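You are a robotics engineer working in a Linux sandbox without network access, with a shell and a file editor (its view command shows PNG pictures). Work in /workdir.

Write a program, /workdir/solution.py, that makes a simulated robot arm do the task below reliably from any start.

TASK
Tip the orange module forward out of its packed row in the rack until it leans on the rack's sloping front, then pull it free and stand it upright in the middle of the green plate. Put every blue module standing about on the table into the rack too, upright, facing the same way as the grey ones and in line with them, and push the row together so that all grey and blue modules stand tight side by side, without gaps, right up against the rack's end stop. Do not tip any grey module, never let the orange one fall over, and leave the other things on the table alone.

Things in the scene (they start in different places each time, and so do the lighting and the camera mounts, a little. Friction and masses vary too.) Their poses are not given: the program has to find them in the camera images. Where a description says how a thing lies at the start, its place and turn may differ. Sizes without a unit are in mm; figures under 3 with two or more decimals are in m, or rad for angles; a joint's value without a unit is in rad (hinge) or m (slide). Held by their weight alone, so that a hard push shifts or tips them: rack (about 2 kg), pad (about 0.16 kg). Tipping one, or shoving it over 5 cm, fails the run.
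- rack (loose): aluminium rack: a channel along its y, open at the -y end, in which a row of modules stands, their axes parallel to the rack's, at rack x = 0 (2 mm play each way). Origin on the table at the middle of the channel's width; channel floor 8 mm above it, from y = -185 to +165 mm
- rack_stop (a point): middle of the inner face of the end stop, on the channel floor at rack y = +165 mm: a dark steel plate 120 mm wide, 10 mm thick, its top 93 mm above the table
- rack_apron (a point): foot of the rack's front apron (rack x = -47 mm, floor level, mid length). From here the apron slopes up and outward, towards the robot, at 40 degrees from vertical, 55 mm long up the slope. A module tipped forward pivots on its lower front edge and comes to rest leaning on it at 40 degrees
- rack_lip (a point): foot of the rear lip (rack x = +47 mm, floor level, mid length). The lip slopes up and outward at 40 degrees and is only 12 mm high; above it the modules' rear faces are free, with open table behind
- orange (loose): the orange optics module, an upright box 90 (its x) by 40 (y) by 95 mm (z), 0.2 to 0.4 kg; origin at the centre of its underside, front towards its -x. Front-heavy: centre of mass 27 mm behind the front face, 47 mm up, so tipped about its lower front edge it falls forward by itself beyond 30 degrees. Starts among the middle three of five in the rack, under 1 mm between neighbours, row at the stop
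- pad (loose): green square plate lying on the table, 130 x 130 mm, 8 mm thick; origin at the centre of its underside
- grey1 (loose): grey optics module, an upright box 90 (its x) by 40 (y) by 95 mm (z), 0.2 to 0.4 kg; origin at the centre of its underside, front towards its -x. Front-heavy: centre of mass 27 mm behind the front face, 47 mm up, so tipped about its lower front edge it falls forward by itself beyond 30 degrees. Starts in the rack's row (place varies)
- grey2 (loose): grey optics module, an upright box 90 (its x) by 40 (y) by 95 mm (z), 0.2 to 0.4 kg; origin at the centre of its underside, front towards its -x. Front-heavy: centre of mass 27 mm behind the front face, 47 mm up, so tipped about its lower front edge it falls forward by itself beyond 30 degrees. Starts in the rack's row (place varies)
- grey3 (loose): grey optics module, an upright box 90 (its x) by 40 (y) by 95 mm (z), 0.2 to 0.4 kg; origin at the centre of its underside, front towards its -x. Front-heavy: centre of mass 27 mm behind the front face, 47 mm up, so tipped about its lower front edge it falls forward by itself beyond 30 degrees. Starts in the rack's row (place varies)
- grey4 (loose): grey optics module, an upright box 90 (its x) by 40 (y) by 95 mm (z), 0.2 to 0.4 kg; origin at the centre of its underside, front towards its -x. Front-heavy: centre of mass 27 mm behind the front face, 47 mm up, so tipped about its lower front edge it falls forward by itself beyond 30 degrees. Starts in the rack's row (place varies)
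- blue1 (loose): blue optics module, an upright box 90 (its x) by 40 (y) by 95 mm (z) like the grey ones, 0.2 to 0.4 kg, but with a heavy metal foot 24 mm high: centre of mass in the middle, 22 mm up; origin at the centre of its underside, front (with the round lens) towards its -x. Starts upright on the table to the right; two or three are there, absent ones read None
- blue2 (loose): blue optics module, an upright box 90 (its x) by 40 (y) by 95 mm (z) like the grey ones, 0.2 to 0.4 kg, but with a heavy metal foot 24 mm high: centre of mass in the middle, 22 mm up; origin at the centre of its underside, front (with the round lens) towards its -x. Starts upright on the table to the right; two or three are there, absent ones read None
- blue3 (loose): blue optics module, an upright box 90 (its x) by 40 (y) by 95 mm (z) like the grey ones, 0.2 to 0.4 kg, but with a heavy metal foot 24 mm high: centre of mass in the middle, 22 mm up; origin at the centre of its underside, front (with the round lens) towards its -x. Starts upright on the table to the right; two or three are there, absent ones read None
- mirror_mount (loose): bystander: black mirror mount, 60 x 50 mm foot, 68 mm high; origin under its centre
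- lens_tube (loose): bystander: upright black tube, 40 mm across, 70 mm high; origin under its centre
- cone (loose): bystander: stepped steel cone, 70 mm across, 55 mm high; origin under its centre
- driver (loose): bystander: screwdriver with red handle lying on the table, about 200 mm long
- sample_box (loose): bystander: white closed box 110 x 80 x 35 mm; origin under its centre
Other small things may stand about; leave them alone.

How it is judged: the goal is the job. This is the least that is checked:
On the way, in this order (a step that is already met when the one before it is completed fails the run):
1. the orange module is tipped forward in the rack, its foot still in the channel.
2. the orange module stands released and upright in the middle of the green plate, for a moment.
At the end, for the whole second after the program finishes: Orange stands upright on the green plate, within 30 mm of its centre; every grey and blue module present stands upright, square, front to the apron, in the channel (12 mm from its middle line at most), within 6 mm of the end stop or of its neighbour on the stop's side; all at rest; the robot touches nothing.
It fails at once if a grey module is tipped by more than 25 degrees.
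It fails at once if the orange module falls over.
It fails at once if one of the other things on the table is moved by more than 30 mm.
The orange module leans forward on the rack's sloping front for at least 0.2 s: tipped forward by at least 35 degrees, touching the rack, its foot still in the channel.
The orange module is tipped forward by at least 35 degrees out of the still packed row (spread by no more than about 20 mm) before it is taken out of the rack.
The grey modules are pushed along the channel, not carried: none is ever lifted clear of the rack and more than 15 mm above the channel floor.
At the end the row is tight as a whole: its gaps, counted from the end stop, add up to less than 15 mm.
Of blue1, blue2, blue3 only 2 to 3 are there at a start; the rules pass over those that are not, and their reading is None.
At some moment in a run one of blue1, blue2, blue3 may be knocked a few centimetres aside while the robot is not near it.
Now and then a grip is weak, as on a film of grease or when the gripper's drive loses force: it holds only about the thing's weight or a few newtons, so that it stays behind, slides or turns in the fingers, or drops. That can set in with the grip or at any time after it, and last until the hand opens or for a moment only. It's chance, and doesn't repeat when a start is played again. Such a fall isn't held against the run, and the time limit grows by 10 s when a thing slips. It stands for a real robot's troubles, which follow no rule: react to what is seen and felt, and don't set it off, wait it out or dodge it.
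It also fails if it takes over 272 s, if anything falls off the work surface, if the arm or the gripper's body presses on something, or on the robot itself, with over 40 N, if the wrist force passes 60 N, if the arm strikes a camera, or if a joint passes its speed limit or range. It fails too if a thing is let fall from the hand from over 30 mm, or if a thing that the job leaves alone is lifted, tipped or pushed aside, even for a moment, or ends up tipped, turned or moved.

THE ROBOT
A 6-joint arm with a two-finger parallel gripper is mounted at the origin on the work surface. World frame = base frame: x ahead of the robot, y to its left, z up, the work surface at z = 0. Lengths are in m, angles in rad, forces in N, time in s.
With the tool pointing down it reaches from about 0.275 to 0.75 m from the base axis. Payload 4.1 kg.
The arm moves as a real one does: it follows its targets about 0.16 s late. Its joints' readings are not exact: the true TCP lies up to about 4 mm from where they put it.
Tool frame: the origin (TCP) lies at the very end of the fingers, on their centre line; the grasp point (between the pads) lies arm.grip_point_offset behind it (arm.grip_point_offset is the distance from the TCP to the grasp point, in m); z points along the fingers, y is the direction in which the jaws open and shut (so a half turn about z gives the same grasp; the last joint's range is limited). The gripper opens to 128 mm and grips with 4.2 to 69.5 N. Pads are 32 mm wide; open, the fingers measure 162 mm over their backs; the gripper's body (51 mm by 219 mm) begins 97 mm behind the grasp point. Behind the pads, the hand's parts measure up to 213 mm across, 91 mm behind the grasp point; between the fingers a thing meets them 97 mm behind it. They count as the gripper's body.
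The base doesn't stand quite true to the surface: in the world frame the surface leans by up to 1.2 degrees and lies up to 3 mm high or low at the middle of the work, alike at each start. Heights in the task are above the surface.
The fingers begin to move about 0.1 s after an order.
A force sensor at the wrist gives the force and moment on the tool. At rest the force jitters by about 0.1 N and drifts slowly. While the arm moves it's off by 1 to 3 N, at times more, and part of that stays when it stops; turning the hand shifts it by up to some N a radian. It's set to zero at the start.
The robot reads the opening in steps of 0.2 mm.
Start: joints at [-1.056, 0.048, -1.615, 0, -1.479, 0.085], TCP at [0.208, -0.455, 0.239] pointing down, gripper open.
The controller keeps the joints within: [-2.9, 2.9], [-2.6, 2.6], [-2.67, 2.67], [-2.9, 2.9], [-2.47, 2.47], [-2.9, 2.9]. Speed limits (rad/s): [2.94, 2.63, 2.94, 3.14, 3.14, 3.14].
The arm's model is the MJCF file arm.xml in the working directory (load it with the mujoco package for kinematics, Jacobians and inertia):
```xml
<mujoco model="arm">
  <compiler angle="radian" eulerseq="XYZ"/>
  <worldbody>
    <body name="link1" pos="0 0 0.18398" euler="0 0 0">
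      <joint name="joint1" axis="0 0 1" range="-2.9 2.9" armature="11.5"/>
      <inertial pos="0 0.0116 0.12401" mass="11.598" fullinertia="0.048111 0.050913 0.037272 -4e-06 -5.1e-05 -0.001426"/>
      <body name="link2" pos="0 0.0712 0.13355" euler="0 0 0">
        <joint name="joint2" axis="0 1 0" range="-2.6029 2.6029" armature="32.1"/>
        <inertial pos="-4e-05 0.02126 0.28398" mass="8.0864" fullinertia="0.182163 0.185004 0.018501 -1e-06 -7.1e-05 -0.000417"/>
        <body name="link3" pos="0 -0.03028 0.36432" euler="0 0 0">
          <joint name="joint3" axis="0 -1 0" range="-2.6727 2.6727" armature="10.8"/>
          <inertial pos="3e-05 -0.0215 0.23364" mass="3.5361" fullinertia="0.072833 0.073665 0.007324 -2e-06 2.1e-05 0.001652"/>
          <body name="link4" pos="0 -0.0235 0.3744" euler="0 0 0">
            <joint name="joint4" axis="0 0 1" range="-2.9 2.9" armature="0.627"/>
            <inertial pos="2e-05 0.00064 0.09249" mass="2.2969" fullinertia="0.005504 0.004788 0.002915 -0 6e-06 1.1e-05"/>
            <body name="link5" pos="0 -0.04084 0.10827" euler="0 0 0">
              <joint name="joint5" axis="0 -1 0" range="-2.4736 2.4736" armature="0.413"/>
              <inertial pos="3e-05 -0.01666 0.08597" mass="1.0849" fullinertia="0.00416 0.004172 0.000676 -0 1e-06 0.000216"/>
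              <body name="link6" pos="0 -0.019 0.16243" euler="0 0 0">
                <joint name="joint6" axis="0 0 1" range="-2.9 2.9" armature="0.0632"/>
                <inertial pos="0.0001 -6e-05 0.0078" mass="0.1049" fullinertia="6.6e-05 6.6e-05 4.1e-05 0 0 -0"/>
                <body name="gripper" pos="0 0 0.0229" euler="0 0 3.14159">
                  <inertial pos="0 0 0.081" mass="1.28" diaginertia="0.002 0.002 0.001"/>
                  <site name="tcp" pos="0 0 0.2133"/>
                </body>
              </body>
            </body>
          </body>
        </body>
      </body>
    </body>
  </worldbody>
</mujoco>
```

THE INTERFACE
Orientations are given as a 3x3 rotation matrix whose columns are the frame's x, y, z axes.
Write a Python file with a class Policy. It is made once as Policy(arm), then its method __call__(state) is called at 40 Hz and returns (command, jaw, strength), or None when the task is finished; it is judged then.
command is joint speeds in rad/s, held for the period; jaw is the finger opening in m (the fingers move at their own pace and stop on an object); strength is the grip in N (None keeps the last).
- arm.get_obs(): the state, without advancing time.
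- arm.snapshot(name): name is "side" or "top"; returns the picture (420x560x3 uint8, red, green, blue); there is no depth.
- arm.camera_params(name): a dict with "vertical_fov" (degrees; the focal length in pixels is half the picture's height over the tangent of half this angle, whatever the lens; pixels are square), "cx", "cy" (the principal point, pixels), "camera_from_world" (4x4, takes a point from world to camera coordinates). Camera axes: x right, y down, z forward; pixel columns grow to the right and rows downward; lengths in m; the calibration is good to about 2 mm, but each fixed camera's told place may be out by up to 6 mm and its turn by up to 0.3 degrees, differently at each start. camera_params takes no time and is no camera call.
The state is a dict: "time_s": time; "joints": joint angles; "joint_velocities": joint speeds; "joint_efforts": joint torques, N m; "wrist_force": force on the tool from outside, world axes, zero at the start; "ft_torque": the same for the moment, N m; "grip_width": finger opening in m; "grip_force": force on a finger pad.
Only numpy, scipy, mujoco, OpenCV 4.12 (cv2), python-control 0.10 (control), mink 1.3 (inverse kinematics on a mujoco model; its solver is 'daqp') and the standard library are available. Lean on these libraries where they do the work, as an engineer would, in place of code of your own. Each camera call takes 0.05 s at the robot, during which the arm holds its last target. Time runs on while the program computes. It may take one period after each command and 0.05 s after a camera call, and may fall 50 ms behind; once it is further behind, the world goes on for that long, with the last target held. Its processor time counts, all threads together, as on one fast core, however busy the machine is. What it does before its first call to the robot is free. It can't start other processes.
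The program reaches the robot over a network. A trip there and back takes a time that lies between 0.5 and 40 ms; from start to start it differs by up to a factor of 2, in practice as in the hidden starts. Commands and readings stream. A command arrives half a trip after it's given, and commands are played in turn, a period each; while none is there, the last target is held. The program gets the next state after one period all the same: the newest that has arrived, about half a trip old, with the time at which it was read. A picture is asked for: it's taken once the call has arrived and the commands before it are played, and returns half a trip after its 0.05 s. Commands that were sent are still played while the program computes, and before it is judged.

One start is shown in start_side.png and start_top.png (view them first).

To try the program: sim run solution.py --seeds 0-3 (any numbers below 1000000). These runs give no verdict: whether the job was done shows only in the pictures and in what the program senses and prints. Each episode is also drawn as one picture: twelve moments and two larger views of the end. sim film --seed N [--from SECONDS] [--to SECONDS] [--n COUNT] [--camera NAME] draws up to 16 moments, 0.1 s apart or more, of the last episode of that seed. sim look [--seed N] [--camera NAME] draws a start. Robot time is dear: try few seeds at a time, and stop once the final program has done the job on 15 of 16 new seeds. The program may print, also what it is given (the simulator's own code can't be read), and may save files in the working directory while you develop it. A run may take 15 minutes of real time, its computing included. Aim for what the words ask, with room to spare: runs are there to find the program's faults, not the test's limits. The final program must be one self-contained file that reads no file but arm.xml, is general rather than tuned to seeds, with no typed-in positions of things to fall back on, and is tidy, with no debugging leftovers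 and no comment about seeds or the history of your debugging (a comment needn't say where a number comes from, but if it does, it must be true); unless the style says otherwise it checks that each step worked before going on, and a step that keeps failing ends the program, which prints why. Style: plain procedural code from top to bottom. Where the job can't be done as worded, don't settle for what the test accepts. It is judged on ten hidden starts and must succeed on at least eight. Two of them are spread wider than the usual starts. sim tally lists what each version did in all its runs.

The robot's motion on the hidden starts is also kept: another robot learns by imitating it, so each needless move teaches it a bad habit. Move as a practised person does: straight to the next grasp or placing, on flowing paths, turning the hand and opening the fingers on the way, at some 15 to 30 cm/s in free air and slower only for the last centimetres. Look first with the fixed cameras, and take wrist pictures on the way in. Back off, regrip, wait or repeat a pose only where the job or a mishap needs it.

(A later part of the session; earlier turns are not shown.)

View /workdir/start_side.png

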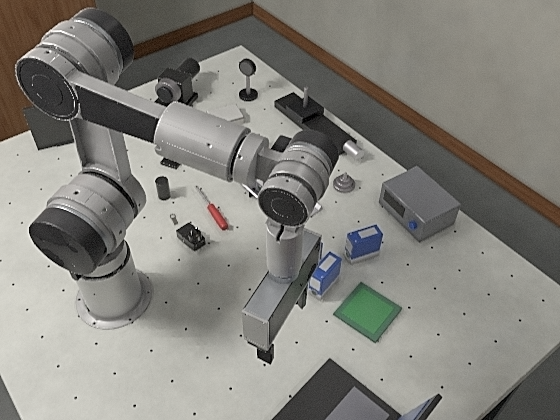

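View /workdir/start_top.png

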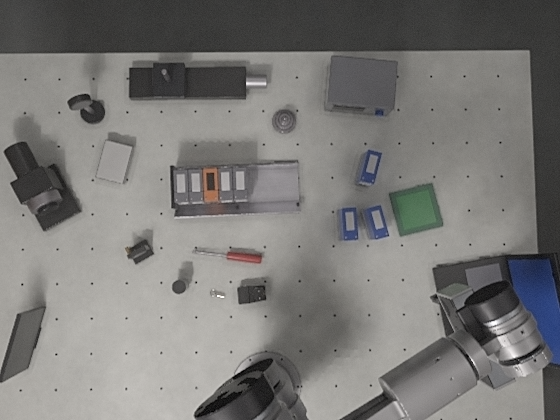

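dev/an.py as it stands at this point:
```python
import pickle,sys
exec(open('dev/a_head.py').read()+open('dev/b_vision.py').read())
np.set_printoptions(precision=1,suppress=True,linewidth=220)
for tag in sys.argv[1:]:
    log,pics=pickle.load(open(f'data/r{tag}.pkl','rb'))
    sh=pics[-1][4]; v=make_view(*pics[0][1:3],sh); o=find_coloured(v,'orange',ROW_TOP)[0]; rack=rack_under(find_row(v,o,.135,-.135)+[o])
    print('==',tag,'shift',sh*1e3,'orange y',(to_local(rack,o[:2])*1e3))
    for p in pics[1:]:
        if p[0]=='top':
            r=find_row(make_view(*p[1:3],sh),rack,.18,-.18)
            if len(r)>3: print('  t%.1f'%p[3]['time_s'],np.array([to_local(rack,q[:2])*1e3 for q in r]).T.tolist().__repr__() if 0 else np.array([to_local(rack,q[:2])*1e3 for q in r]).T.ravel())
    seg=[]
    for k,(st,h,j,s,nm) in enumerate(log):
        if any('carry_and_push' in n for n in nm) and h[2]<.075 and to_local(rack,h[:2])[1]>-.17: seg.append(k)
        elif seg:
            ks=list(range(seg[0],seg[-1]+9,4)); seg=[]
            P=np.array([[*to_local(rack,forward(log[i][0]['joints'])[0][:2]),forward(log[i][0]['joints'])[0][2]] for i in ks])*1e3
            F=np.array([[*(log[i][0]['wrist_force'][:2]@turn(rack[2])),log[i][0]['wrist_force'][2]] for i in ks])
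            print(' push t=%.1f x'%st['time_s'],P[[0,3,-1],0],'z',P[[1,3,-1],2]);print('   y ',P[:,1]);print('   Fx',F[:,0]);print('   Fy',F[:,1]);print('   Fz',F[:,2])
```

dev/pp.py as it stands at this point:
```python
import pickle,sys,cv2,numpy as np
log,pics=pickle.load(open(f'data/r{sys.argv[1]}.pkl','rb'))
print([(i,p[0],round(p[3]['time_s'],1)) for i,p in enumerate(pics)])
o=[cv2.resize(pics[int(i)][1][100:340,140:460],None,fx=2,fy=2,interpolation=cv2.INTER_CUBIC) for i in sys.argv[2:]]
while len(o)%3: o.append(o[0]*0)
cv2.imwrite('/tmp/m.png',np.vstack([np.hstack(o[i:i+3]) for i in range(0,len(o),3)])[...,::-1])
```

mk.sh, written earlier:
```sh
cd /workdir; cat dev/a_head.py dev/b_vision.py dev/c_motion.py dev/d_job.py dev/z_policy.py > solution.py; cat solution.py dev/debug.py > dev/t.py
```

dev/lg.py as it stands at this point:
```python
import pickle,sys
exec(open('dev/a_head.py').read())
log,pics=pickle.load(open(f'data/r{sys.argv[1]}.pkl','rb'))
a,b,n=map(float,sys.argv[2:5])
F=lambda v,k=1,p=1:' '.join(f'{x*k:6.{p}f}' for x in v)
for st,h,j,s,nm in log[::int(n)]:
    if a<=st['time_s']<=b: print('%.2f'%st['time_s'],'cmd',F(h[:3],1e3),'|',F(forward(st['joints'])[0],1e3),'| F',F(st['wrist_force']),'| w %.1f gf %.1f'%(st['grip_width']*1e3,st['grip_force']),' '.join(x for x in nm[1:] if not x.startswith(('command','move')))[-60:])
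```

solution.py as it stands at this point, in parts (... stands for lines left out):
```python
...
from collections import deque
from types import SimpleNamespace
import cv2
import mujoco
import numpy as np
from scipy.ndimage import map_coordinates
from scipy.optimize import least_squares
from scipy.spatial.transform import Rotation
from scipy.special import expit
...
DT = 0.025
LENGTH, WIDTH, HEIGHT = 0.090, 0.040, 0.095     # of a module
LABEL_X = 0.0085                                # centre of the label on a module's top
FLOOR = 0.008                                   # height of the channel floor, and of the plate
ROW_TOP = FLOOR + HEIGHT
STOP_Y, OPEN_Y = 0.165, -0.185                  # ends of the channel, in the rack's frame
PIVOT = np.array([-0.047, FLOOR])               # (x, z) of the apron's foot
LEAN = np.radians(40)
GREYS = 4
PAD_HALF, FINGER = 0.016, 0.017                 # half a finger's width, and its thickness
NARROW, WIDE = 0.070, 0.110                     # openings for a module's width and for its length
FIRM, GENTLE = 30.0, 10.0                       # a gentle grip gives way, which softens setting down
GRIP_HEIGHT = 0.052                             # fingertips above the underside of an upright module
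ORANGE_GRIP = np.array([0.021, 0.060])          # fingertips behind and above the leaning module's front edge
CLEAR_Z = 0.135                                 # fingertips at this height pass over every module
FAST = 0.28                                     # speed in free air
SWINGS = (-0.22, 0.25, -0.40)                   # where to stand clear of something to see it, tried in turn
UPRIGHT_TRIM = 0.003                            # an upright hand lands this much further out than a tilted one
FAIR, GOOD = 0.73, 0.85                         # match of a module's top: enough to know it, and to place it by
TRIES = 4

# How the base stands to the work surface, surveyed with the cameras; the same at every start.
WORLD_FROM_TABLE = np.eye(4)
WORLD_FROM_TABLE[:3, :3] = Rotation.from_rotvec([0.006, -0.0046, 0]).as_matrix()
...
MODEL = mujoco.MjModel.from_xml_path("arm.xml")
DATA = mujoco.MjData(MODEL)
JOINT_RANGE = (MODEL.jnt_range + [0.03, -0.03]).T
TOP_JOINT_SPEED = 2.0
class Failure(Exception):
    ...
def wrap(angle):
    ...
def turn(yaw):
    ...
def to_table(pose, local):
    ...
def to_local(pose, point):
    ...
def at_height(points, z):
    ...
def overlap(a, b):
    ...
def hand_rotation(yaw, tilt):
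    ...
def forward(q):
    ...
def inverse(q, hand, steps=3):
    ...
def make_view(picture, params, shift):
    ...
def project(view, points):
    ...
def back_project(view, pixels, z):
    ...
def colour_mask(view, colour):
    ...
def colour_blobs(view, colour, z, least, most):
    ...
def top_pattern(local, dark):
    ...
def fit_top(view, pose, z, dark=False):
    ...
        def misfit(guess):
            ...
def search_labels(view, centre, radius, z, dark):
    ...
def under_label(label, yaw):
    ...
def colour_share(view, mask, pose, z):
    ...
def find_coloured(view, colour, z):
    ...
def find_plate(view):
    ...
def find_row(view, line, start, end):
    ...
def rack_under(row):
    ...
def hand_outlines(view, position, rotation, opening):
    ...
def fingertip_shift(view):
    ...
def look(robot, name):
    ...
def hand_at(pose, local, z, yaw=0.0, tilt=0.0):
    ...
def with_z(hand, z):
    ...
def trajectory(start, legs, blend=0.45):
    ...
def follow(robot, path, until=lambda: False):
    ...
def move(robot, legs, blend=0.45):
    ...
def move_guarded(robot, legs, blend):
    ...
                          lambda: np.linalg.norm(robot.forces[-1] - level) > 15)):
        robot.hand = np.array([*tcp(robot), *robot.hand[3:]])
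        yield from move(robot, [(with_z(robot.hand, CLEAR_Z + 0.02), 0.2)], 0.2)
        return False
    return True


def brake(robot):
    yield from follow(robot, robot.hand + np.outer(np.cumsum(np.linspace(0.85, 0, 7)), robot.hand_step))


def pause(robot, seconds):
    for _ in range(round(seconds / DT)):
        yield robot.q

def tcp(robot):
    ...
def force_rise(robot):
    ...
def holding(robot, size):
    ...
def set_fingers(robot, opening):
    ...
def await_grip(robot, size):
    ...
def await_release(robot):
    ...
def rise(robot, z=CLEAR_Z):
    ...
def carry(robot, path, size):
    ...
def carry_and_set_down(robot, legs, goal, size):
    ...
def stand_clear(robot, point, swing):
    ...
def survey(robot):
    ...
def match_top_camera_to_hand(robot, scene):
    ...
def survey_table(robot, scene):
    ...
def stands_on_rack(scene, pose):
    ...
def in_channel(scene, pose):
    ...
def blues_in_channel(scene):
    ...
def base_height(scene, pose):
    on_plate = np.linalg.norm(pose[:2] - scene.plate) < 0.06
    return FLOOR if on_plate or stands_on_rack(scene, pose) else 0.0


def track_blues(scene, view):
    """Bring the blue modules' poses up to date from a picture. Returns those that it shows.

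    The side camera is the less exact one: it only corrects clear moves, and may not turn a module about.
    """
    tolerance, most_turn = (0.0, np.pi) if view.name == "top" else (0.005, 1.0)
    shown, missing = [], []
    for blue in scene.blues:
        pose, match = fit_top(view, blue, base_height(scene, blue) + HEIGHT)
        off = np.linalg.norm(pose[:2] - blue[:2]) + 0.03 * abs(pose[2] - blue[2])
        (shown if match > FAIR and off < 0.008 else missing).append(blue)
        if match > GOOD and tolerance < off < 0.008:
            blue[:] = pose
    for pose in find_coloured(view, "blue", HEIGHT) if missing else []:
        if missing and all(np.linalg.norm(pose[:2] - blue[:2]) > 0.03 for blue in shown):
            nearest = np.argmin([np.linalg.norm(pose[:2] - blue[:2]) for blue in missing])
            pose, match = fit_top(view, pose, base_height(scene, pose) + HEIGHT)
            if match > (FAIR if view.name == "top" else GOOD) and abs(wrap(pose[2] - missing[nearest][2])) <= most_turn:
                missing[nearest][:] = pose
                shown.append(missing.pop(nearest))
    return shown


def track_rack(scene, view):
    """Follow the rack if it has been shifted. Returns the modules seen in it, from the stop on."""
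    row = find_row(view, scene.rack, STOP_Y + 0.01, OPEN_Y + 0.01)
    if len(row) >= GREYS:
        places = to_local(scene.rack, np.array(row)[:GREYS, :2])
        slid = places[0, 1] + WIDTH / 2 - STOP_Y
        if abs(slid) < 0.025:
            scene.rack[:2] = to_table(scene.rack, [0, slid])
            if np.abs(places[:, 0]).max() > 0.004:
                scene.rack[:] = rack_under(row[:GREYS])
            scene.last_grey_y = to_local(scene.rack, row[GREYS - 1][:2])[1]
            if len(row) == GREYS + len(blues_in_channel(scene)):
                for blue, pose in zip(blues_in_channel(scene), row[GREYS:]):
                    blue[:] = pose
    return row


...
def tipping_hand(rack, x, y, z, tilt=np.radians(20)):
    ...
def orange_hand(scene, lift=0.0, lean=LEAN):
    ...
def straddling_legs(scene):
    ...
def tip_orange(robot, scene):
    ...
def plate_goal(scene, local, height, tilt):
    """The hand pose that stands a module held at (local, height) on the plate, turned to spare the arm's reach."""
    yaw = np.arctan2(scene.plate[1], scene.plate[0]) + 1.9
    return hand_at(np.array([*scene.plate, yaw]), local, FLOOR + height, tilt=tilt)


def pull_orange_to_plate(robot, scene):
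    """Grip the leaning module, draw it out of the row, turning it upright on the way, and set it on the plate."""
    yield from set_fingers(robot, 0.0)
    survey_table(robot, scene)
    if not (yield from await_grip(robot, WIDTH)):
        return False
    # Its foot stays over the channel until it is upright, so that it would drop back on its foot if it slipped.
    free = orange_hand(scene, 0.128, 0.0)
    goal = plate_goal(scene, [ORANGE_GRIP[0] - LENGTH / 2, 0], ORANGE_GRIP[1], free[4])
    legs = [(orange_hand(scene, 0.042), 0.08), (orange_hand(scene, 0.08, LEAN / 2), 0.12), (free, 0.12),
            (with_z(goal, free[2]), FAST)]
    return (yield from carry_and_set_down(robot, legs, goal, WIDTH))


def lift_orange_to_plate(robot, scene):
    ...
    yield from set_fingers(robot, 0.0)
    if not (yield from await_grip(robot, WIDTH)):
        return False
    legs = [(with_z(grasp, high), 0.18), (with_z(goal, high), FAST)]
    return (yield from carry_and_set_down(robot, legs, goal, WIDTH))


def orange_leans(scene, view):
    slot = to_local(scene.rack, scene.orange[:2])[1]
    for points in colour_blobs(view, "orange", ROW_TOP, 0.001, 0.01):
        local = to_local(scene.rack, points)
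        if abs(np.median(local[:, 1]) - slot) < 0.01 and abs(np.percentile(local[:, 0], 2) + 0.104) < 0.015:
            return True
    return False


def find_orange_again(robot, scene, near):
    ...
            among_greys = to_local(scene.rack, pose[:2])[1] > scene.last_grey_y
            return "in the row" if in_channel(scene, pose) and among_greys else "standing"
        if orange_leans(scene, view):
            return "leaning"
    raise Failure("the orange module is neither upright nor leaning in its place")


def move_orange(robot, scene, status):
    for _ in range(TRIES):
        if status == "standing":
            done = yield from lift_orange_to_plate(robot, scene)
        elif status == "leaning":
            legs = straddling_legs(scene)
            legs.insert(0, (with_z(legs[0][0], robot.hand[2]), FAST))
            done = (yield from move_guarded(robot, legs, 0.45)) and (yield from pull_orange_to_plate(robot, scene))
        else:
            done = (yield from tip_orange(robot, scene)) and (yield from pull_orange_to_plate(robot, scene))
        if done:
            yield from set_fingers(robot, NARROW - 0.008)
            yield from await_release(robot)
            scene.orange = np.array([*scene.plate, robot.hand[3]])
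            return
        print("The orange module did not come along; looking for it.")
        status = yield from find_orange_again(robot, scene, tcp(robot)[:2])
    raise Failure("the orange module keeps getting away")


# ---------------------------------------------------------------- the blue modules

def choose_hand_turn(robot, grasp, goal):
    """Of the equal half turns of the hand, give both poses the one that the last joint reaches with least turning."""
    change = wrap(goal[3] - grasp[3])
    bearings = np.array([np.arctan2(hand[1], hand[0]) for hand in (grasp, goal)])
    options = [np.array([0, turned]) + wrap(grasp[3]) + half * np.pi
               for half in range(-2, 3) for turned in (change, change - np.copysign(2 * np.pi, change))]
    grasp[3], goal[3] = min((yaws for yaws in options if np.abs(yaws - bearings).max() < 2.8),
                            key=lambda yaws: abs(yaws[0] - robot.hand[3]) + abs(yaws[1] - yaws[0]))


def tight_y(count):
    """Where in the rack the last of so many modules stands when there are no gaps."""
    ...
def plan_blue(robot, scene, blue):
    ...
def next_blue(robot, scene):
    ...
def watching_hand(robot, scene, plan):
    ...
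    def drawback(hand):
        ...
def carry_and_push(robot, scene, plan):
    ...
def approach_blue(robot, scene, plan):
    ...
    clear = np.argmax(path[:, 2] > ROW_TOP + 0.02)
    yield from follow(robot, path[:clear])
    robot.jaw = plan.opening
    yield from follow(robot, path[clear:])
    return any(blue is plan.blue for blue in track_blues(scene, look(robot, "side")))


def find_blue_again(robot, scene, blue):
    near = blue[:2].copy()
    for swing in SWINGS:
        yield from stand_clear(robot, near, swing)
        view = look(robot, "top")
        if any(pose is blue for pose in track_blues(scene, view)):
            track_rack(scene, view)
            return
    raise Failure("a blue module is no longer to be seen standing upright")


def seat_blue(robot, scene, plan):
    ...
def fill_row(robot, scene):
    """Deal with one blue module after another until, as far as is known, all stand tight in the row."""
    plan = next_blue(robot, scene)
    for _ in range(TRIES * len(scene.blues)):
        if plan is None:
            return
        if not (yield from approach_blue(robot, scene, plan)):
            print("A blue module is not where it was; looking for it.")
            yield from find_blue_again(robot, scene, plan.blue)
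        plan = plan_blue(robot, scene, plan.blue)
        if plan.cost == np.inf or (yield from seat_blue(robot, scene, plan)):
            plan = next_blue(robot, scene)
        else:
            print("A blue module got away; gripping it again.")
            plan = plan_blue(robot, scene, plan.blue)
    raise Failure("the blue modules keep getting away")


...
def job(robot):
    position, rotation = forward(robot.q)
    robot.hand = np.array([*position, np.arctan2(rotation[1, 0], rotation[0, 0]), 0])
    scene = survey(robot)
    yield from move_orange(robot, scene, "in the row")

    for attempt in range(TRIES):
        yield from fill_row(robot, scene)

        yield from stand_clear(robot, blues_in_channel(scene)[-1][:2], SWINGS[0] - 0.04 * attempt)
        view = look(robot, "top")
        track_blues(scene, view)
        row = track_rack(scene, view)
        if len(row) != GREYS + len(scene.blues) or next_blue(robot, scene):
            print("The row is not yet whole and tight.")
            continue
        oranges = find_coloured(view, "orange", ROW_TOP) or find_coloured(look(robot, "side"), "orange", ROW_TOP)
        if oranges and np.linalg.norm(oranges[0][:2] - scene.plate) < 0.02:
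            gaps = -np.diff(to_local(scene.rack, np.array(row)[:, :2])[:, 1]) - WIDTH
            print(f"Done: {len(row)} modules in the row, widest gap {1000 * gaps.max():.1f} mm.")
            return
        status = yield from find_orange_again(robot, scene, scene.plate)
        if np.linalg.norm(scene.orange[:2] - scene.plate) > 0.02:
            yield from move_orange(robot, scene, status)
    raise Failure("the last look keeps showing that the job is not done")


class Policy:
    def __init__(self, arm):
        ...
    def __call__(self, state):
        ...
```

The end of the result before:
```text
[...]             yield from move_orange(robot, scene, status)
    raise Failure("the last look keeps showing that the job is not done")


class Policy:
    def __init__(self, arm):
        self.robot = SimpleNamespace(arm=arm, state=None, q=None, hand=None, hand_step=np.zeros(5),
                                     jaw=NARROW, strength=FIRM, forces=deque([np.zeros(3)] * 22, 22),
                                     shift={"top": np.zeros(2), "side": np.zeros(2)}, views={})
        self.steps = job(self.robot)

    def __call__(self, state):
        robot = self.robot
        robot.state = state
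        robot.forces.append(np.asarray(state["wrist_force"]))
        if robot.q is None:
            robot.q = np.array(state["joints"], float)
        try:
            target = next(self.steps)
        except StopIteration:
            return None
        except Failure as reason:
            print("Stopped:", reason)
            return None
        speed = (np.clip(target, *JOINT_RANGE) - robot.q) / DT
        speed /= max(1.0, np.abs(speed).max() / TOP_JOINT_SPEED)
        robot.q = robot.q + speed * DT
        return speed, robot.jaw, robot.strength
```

```bash
cd /workdir; python - <<'E'
def sub(s,a,b,new):
    i=s.index(a); j=s.index(b,i); return s[:i]+new+s[j:]
def rep(s,a,b):
    assert a in s,a
    return s.replace(a,b)
s=open('dev/d_job.py').read()
s=rep(s,"orange_hand(scene, 0.128, 0.0)","orange_hand(scene, 0.136, 0.0)")
s=rep(s,'''    raise Failure("the orange module keeps getting away")
''','''    raise Failure("the orange module keeps getting away")


def check_orange(robot, scene, names):
    """True if the last picture of one of the cameras shows it standing mid-plate; if not, find it and put it there."""
    for name in names:
        view = robot.views[name]
        pose, match = fit_top(view, scene.orange, ROW_TOP, dark=True)
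        for pose in [pose] if match > FAIR else find_coloured(view, "orange", ROW_TOP):
            if np.linalg.norm(pose[:2] - scene.plate) < 0.02:
                return True
    print("The orange module is not seen in the middle of the plate; looking for it.")
    status = yield from find_orange_again(robot, scene, scene.plate)
    if np.linalg.norm(scene.orange[:2] - scene.plate) >= 0.02:
        yield from move_orange(robot, scene, status)
    return False
''')
s=rep(s,'''def check_orange(robot, scene, names):
    """True if the last picture of one of the cameras shows it standing mid-plate; if not, find it and put it there."""
    for name in names:
        view = robot.views[name]
''','''def check_orange(robot, scene, views):
    """True if one of the pictures shows it standing in the middle of the plate. If not, find it and put it there."""
    for view in views:
''')
s=rep(s,'''    for _ in range(TRIES * len(scene.blues)):
        if plan is None:
            return
        if not (yield from approach_blue(robot, scene, plan)):
''','''    for attempt in range(TRIES * len(scene.blues)):
        if plan is None:
            return
        shown = yield from approach_blue(robot, scene, plan)
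        orange_unchecked = attempt == 0 and not blues_in_channel(scene)
        if orange_unchecked and not (yield from check_orange(robot, scene, [robot.views["side"]])):
            continue
        if not shown:
''')
s=sub(s,'        oranges = find_coloured(view, "orange", ROW_TOP) or','    raise Failure("the last look','''        if (yield from check_orange(robot, scene, [view, robot.views["side"]])):
            gaps = -np.diff(to_local(scene.rack, np.array(row)[:, :2])[:, 1]) - WIDTH
            print(f"Done: orange on the plate, {len(row)} modules in the row, widest gap {1000 * gaps.max():.1f} mm.")
            return
''')
s=rep(s,"def move_orange(robot, scene, status):\n",'def move_orange(robot, scene, status):\n    """Bring the orange module to the plate from however it is now, and let go."""\n')
s=rep(s,"def find_blue_again(robot, scene, blue):\n",'def find_blue_again(robot, scene, blue):\n    """Make way for the top camera until it shows the module."""\n')
s=rep(s,"def orange_leans(scene, view):\n",'def orange_leans(scene, view):\n    """Whether something orange juts out of its slot as far as the leaning module does."""\n')
open('dev/d_job.py','w').write(s)
s=open('dev/c_motion.py').read()
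s=rep(s,"def brake(robot):\n",'def brake(robot):\n    """Come smoothly to rest from the present speed."""\n')
open('dev/c_motion.py','w').write(s)
s=open('dev/debug.py').read()
s+='''
_mm=cv2.minMaxLoc
def _m(c):
    r=_mm(c); y,x=r[3][1],r[3][0]; d=c.copy(); d[max(0,y-12):y+13,max(0,x-12):x+13]=0; print('  contrast %.2f second %.2f'%(r[1],d.max())); return r
cv2.minMaxLoc=_m
'''
open('dev/debug.py','w').write(s)
E
sh dev/mk.sh; cat > dev/oc.py <<'E'
import pickle,glob
exec(open('solution.py').read())
for f in glob.glob('data/r*'):
    log,pics=pickle.load(open(f,'rb'))
    pl=find_plate(make_view(*pics[2][1:3],pics[2][4])); o=[]
    for n,im,P,st,sh in pics[4:]:
        if n=='side' and st['time_s']>12.5 and st['grip_width']>.1:
            v=make_view(im,P,sh); r=find_coloured(v,'orange',ROW_TOP)
            o.append('%.2f/%.0f'%(fit_top(v,r[0],ROW_TOP,True)[1],1e3*np.linalg.norm(r[0][:2]-pl)) if r else None)
    print(f,o)
E
python dev/oc.py; sim run dev/t.py --seeds 102,114,116,143 | sed 's/peaks (.*limit): //'
```

```text
data/r32451.pkl ['0.90/8', '0.90/8', '0.90/8']
data/r14.pkl ['0.91/7', '0.91/7']
data/r51751.pkl ['0.92/5', '0.91/5']
data/r75358.pkl ['0.95/21', '0.93/22']
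data/r34288.pkl ['0.95/5', '0.95/6', '0.95/5', '0.97/5', '0.96/5']
data/r12563.pkl ['0.90/9', '0.92/9', '0.92/9', '0.92/9', '0.92/9']
data/r5146.pkl ['0.90/5', '0.87/5', '0.90/5']
data/r66408.pkl ['0.82/7', '0.80/7', '0.80/7', '0.80/7']
data/r20327.pkl ['0.95/6', '0.94/6']
data/r26985.pkl ['0.90/6', '0.89/6', '0.88/6']
data/r11188.pkl ['0.90/6', '0.92/6', '0.94/6']
data/r64861.pkl ['0.94/7', '0.94/7', '0.94/7']
seed 102: ran (36.78 s, 0.64 s of it while the program computed)
  {'wrist_N': 11.76, 'joint_speed': 0.48}
  printed:
      contrast 0.62 second 0.45
      moved [ 0.3662 -0.37    0.2523] [ 0.3965 -0.3415  0.2552] side
    Done: orange on the plate, 7 modules in the row, widest gap 0.5 mm.
    log 95284
seed 114: ran (34.56 s, 0.8 s of it while the program computed)
  {'wrist_N': 8.17, 'joint_speed': 0.46}
  printed:
      contrast 0.66 second 0.43
    A blue module is not where it was; looking for it.
      moved [ 0.4743 -0.1539  0.419 ] [ 0.4626 -0.213   0.4223] top
    Done: orange on the plate, 6 modules in the row, widest gap 0.6 mm.
    log 82517
seed 116: ran (32.7 s, 0.64 s of it while the program computed)
  {'wrist_N': 11.62, 'joint_speed': 0.5}
  printed:
      contrast 0.59 second 0.33
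    Done: orange on the plate, 6 modules in the row, widest gap 0.1 mm.
    log 56101
seed 143: ran (38.01 s, 0.57 s of it while the program computed)
  {'wrist_N': 7.22, 'joint_speed': 0.49}
  printed:
      contrast 0.63 second 0.47
      moved [0.5348 0.1128 0.0418] [0.5303 0.109  0.04  ] side
      moved [0.5365 0.0734 0.0418] [ 0.5355  0.085  -0.0061] top
      moved [0.5348 0.1134 0.0418] [0.5366 0.0442 0.0033] top
    The row is not yet whole and tight.
      moved [ 0.5355  0.085  -0.0061] [0.5314 0.0812 0.0034] side
      moved [0.5366 0.0442 0.0033] [0.5322 0.0415 0.0343] side
    Done: orange on the plate, 6 modules in the row, widest gap 0.5 mm.
    log 97639
seed 102 drawn, picture: /workdir/pics/film_55_102.png
seed 114 drawn, picture: /workdir/pics/film_55_114.png
seed 116 drawn, picture: /workdir/pics/film_55_116.png
seed 143 drawn, picture: /workdir/pics/film_55_143.png
4 run
```

```bash
cd /workdir; python dev/an.py 97639 | cut -c1-180; cat > dev/pf.py <<'E'
import pickle,glob,time
exec(open('solution.py').read())
np.set_printoptions(precision=1,suppress=True,linewidth=170)
for t in (97639,95284,82517,56101):
    log,pics=pickle.load(open(f'data/r{t}.pkl','rb'))
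    pl=find_plate(make_view(*pics[2][1:3],pics[2][4])); v=make_view(*pics[-1][1:3],pics[-1][4]); o=find_coloured(v,'orange',ROW_TOP)[0]
    print(t,'plate centre in orange frame',to_local(o,pl)*1e3,'side shift',pics[4][4]*1e3)
    for k in (2,3,4):
        v=make_view(*pics[k][1:3],pics[k][4]); t0=time.process_time(); b=find_coloured(v,'blue',HEIGHT); t1=time.process_time(); colour_mask(v,'blue'); t2=time.process_time()
        print('  ',pics[k][0],np.array(b).ravel()*1e3,'%.3f %.3f'%(t1-t0,t2-t1),[len(x) for x in colour_blobs(v,'blue',HEIGHT,.0008,.025)])
    T=np.array([l[0]['time_s'] for l in log]); print('  gaps',[(round(T[i],1),round(T[i+1]-T[i],2)) for i in np.flatnonzero(np.diff(T)>.06)])
E
python dev/pf.py; python dev/pp.py 97639 3 7 8 9 10 11
```

View /tmp/m.png

```text
== 97639 shift [ 2.  -1.4] orange y [-0.1 64.4]
  t7.8 [ -0.2   0.2   0.5   0.3 144.9 104.2  23.3 -17.7]
  t16.3 [ -0.2   0.3   0.8   0.9 145.4 105.9  22.  -17.8]
  t24.4 [ -0.3   0.1   0.3   0.6  -0.8 146.  105.9  64.7  25.1 -15.1]
  t30.6 [  0.7   0.6   0.5   0.5  -0.5  -1.1 146.3 106.2  65.8  26.1 -42.4 -83.2]
  t36.6 [  0.7   0.4  -0.4  -1.   -2.2  -2.4 146.8 106.3  66.2  26.1 -14.2 -54.3]
 push t=20.6 x [-0.8 -4.2 -1.7] z [83.2 66.1 62.7]
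   y  [-73.1 -72.4 -72.7 -71.4 -67.7 -62.1 -56.1 -49.9 -43.8 -37.9 -32.  -26.9 -23.2 -21.1 -19.8 -18.7 -18.2 -17.8]
   Fx [ 0.7 -0.5 -0.1 -0.7 -0.1 -0.7 -0.5 -0.5 -0.6 -0.2 -0.3 -0.6 -0.2 -0.2 -0.1  0.7 -0.5 -0.1]
   Fy [ 0.7 -0.7 -0.3 -0.3 -0.9 -0.7 -1.7 -1.5 -1.8 -1.4 -1.6 -0.5 -1.2 -1.2 -1.2 -6.5 -0.5 -0.1]
   Fz [-3.1 -3.7 -4.7 -3.8 -3.8 -3.5 -3.8 -3.3 -3.5 -3.5 -2.8 -3.7 -4.  -3.5 -3.9 -4.1  0.3  0.4]
 push t=28.3 x [-0.9 -4.3 -2. ] z [83.8 66.2 63.8]
   y  [-70.6 -69.7 -70.  -68.9 -66.1 -62.9 -60.4 -59.1 -58.6 -58.4]
   Fx [-0.5 -0.7 -1.  -0.9 -0.4 -0.4 -0.4  0.1 -0.5 -1.1]
   Fy [ 1.1 -0.5 -0.6 -0.  -0.2 -0.1  0.3 -1.4 -6.3 -6.3]
   Fz [-2.  -2.  -2.9 -3.  -2.5 -2.4 -2.4 -2.4 -1.1 -1.5]
 push t=34.2 x [-6.6 -6.9 -7.6] z [61.7 61.7 63.7]
   y  [-87.9 -87.9 -87.8 -87.6 -86.8 -84.3 -79.7 -73.9 -68.2 -63.7 -60.9 -59.4 -58.8 -58.5]
   Fx [-0.   0.4  1.5  3.3  4.1  2.2  0.7 -0.4 -0.8 -0.6 -0.6 -0.4 -0.6 -1.4]
   Fy [-0.1 -0.8 -0.9 -1.2 -1.8 -2.2 -1.3 -1.5 -0.8 -0.8 -0.8 -0.8 -7.3 -4.4]
   Fz [-1.8 -1.3 -0.8  0.2  0.6 -0.6 -2.3 -2.3 -2.4 -2.2 -1.9 -1.6 -1.8 -0.9]
97639 plate centre in orange frame [-2.9  4.9] side shift [8. 3.]
   top [ 387.1 -354.9   -1.8  420.7 -259.5  -61.2] 0.041 0.002 [508, 483]
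   side [ 379.9 -357.4    1.3  412.  -263.   -78.9] 0.061 0.002 [850, 837, 507]
   side [ 387.8 -354.4    1.5  420.2 -260.1  -76.9] 0.042 0.002 [847, 795, 521]
  gaps [(np.float64(0.0), np.float64(0.42)), (np.float64(3.8), np.float64(0.09)), (np.float64(7.8), np.float64(0.24)), (np.float64(15.3), np.float64(0.09)), (np.float64(16.3), np.float64(0.09)), (np.float64(20.6), np.float64(0.09)), (np.float64(23.4), np.float64(0.09)), (np.float64(24.3), np.float64(0.09)), (np.float64(30.5), np.float64(0.15)), (np.float64(31.8), np.float64(0.09)), (np.float64(32.8), np.float64(0.09))]
95284 plate centre in orange frame [-0.4  6.4] side shift [4.3 9.7]
   top [ 366.2 -370.   252.3  452.4 -180.8  225.3  595.7 -219.1   40.5] 0.042 0.002 [490, 436, 409]
   side [ 362.1 -378.5  255.2  448.2 -190.5  234.1  590.8 -228.8   41.7] 0.041 0.002 [751, 733, 718]
   side [ 396.5 -341.5  255.2  595.1 -219.1   42.8  452.7 -180.9  241.6] 0.045 0.002 [712, 681, 639]
  gaps [(np.float64(0.0), np.float64(0.36)), (np.float64(3.5), np.float64(0.09)), (np.float64(7.4), np.float64(0.27)), (np.float64(14.7), np.float64(0.21)), (np.float64(15.8), np.float64(0.09)), (np.float64(19.7), np.float64(0.09)), (np.float64(21.8), np.float64(0.09)), (np.float64(22.8), np.float64(0.09)), (np.float64(26.2), np.float64(0.09)), (np.float64(28.6), np.float64(0.08)), (np.float64(29.6), np.float64(0.15))]
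82517 plate centre in orange frame [-1.1  6. ] side shift [ 0.8 -1.8]
   top [ 433.1 -345.1 -453.5  474.3 -153.9  419. ] 0.025 0.002 [578, 492]
   side [ 431.8 -343.8 -452.   473.9 -151.7  428.2] 0.023 0.002 [924, 566]
   side [ 432.8 -346.  -451.7  460.8 -213.4  407.7] 0.022 0.001 [864, 522]
  gaps [(np.float64(0.0), np.float64(0.45)), (np.float64(3.8), np.float64(0.17)), (np.float64(7.9), np.float64(0.23)), (np.float64(15.2), np.float64(0.15)), (np.float64(17.0), np.float64(0.15)), (np.float64(18.6), np.float64(0.09)), (np.float64(22.9), np.float64(0.09)), (np.float64(25.5), np.float64(0.09)), (np.float64(26.5), np.float64(0.09))]
56101 plate centre in orange frame [-3.6  3.5] side shift [-4.7  0.1]
   top [ 389.3 -315.6   88.7  516.3 -276.1   99.9] 0.025 0.001 [562, 504]
   side [ 393.7 -315.9   84.3  521.4 -275.9  109.5] 0.044 0.002 [1616]
   side [ 389.2 -315.9   91.5  516.8 -275.9  116.3] 0.054 0.002 [1557]
  gaps [(np.float64(0.0), np.float64(0.49)), (np.float64(4.0), np.float64(0.09)), (np.float64(8.0), np.float64(0.28)), (np.float64(15.0), np.float64(0.09)), (np.float64(16.0), np.float64(0.09)), (np.float64(20.7), np.float64(0.09)), (np.float64(23.6), np.float64(0.09)), (np.float64(24.6), np.float64(0.09))]
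[(0, 'top', 0.3), (1, 'top', 3.9), (2, 'top', 7.8), (3, 'side', 7.9), (4, 'side', 15.3), (5, 'top', 16.3), (6, 'top', 20.7), (7, 'side', 23.4), (8, 'top', 24.4), (9, 'top', 30.6), (10, 'side', 31.9), (11, 'top', 32.8), (12, 'top', 36.6)]
```

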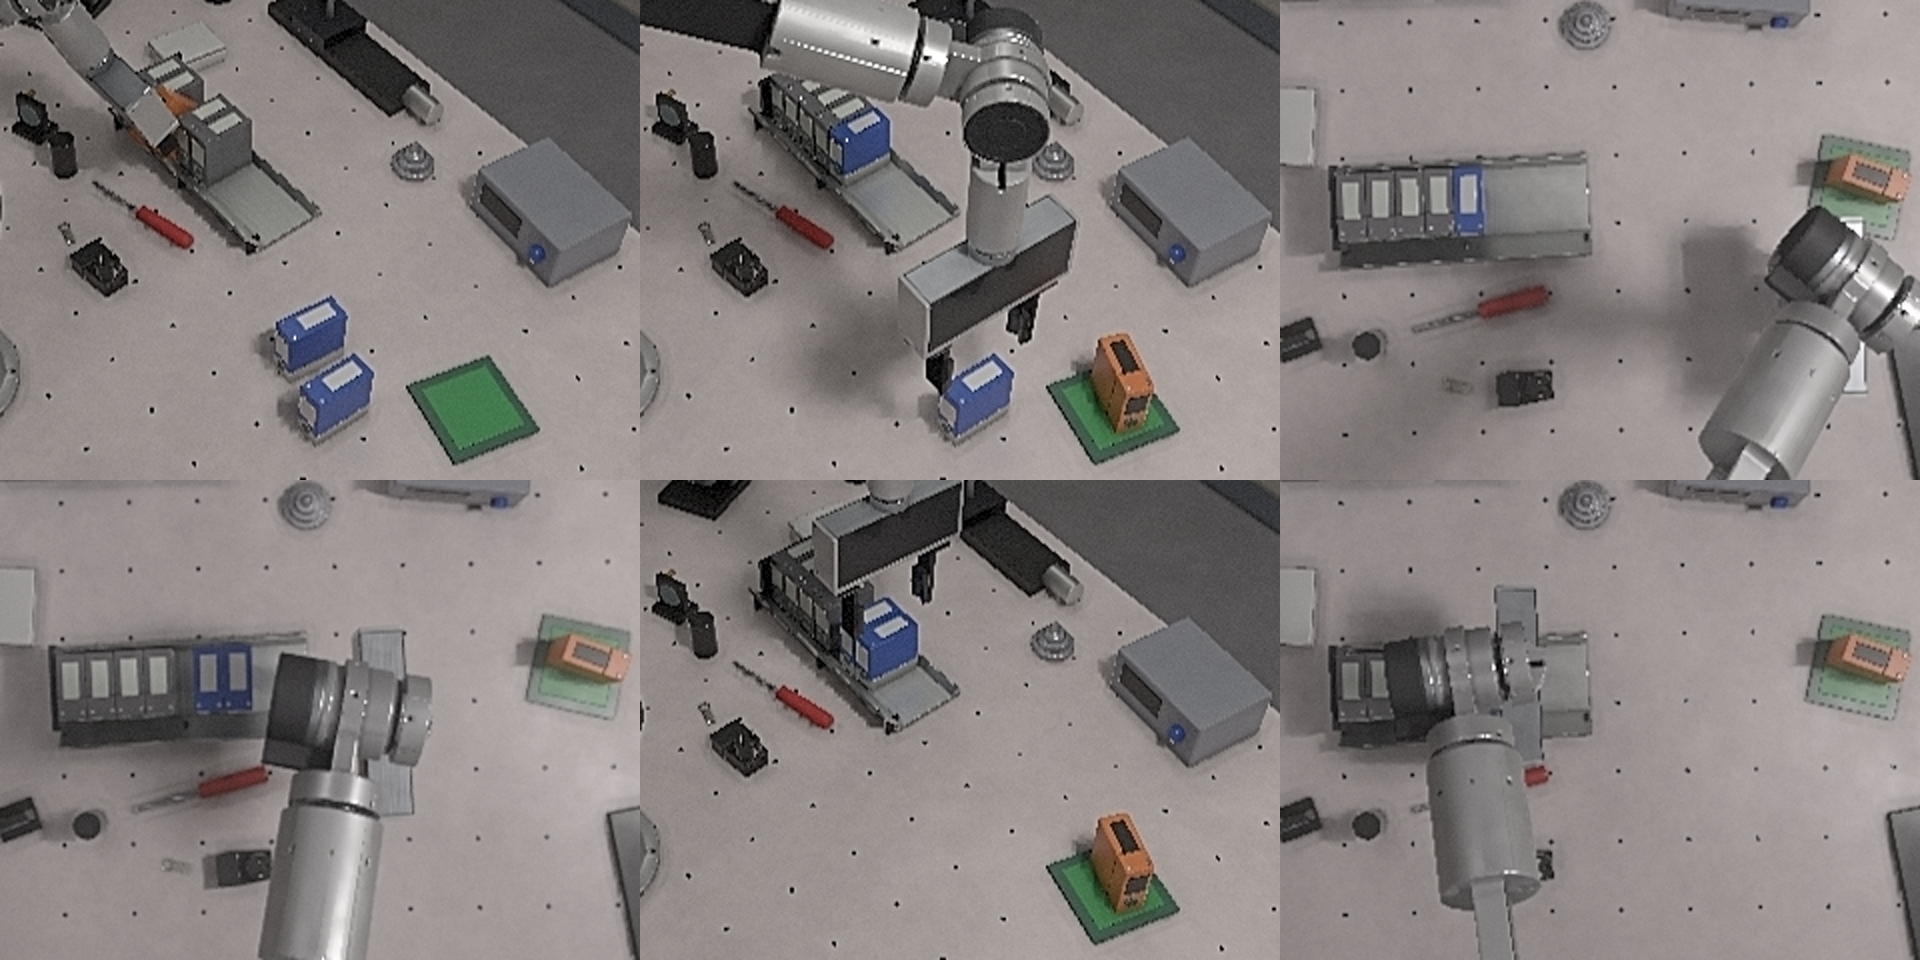

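```bash
cd /workdir; python - <<'E'
def sub(s,a,b,new):
    i=s.index(a); j=s.index(b,i); return s[:i]+new+s[j:]
def rep(s,a,b):
    assert a in s,a
    return s.replace(a,b)
s=open('dev/d_job.py').read()
s=sub(s,"    The side camera is the less exact one","def track_rack",'''    The side camera is the less exact one, most of all at the rack: it only corrects clear moves,
    and may not turn a module about.
    """
    from_top, shown, missing = view.name == "top", [], []
    for blue in scene.blues:
        tolerance = 0.0 if from_top else 0.013 if stands_on_rack(scene, blue) else 0.005
        pose, match = fit_top(view, blue, base_height(scene, blue) + HEIGHT)
        off = np.linalg.norm(pose[:2] - blue[:2]) + 0.03 * abs(pose[2] - blue[2])
        (shown if match > FAIR and off < max(0.008, tolerance) else missing).append(blue)
        if match > GOOD and tolerance < off < 0.008:
            blue[:] = pose
    for pose in find_coloured(view, "blue", HEIGHT) if missing else []:
        if missing and all(np.linalg.norm(pose[:2] - blue[:2]) > 0.03 for blue in shown):
            nearest = np.argmin([np.linalg.norm(pose[:2] - blue[:2]) for blue in missing])
            pose, match = fit_top(view, pose, base_height(scene, pose) + HEIGHT)
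            if match > FAIR and (from_top or (match > GOOD and abs(wrap(pose[2] - missing[nearest][2])) < 1.0)):
                missing[nearest][:] = pose
                shown.append(missing.pop(nearest))
    return shown


''')
s=rep(s,"    return hand_at(np.array([*scene.plate, yaw]), local,","    return hand_at(np.array([*(scene.plate - [UPRIGHT_TRIM, 0]), yaw]), local,")
open('dev/d_job.py','w').write(s)
s=open('dev/a_head.py').read()
s=rep(s,"# an upright hand lands this much further out than a tilted one","# the hand lands this much further out when not tilted outwards")
open('dev/a_head.py','w').write(s)
E
sh dev/mk.sh; awk 'length>120' solution.py; wc -l solution.py; sim run solution.py --seeds 1000-1007 | sed 's/peaks (.*limit): //'
```

```text
965 solution.py
seed 1000: ran (30.64 s, 0.31 s of it while the program computed)
  {'wrist_N': 10.29, 'joint_speed': 0.5}
  printed:
    Done: orange on the plate, 6 modules in the row, widest gap 0.4 mm.
seed 1001: ran (31.86 s, 0.25 s of it while the program computed)
  {'wrist_N': 14.54, 'joint_speed': 0.48}
  printed:
    Done: orange on the plate, 6 modules in the row, widest gap 0.1 mm.
seed 1002: ran (44.36 s, 0.42 s of it while the program computed)
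  {'wrist_N': 11.85, 'joint_speed': 0.51}
  printed:
    The orange module is not seen in the middle of the plate; looking for it.
    Done: orange on the plate, 7 modules in the row, widest gap 0.3 mm.
seed 1003: ran (30.9 s, 0.21 s of it while the program computed)
  {'wrist_N': 10.19, 'joint_speed': 0.48}
  printed:
    Done: orange on the plate, 6 modules in the row, widest gap 0.3 mm.
seed 1004: ran (37.08 s, 0.39 s of it while the program computed)
  {'wrist_N': 11.29, 'joint_speed': 0.49}
  printed:
    Done: orange on the plate, 7 modules in the row, widest gap 0.2 mm.
seed 1005: ran (39.69 s, 0.28 s of it while the program computed)
  {'wrist_N': 8.81, 'joint_speed': 0.5}
  printed:
    Done: orange on the plate, 7 modules in the row, widest gap 0.0 mm.
seed 1006: ran (37.08 s, 0.2 s of it while the program computed)
  {'wrist_N': 8.97, 'joint_speed': 0.51}
  printed:
    Done: orange on the plate, 7 modules in the row, widest gap 0.2 mm.
seed 1007: ran (36.97 s, 0.07 s of it while the program computed)
  {'wrist_N': 10.78, 'joint_speed': 0.5}
  printed:
    The row is not yet whole and tight.
    Done: orange on the plate, 6 modules in the row, widest gap 0.2 mm.
seed 1000 drawn, picture: /workdir/pics/film_63_1000.png
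seed 1001 drawn, picture: /workdir/pics/film_63_1001.png
seed 1002 drawn, picture: /workdir/pics/film_63_1002.png
seed 1003 drawn, picture: /workdir/pics/film_63_1003.png
seed 1004 drawn, picture: /workdir/pics/film_63_1004.png
seed 1005 drawn, picture: /workdir/pics/film_63_1005.png
seed 1006 drawn, picture: /workdir/pics/film_63_1006.png
seed 1007 drawn, picture: /workdir/pics/film_63_1007.png
8 run
```

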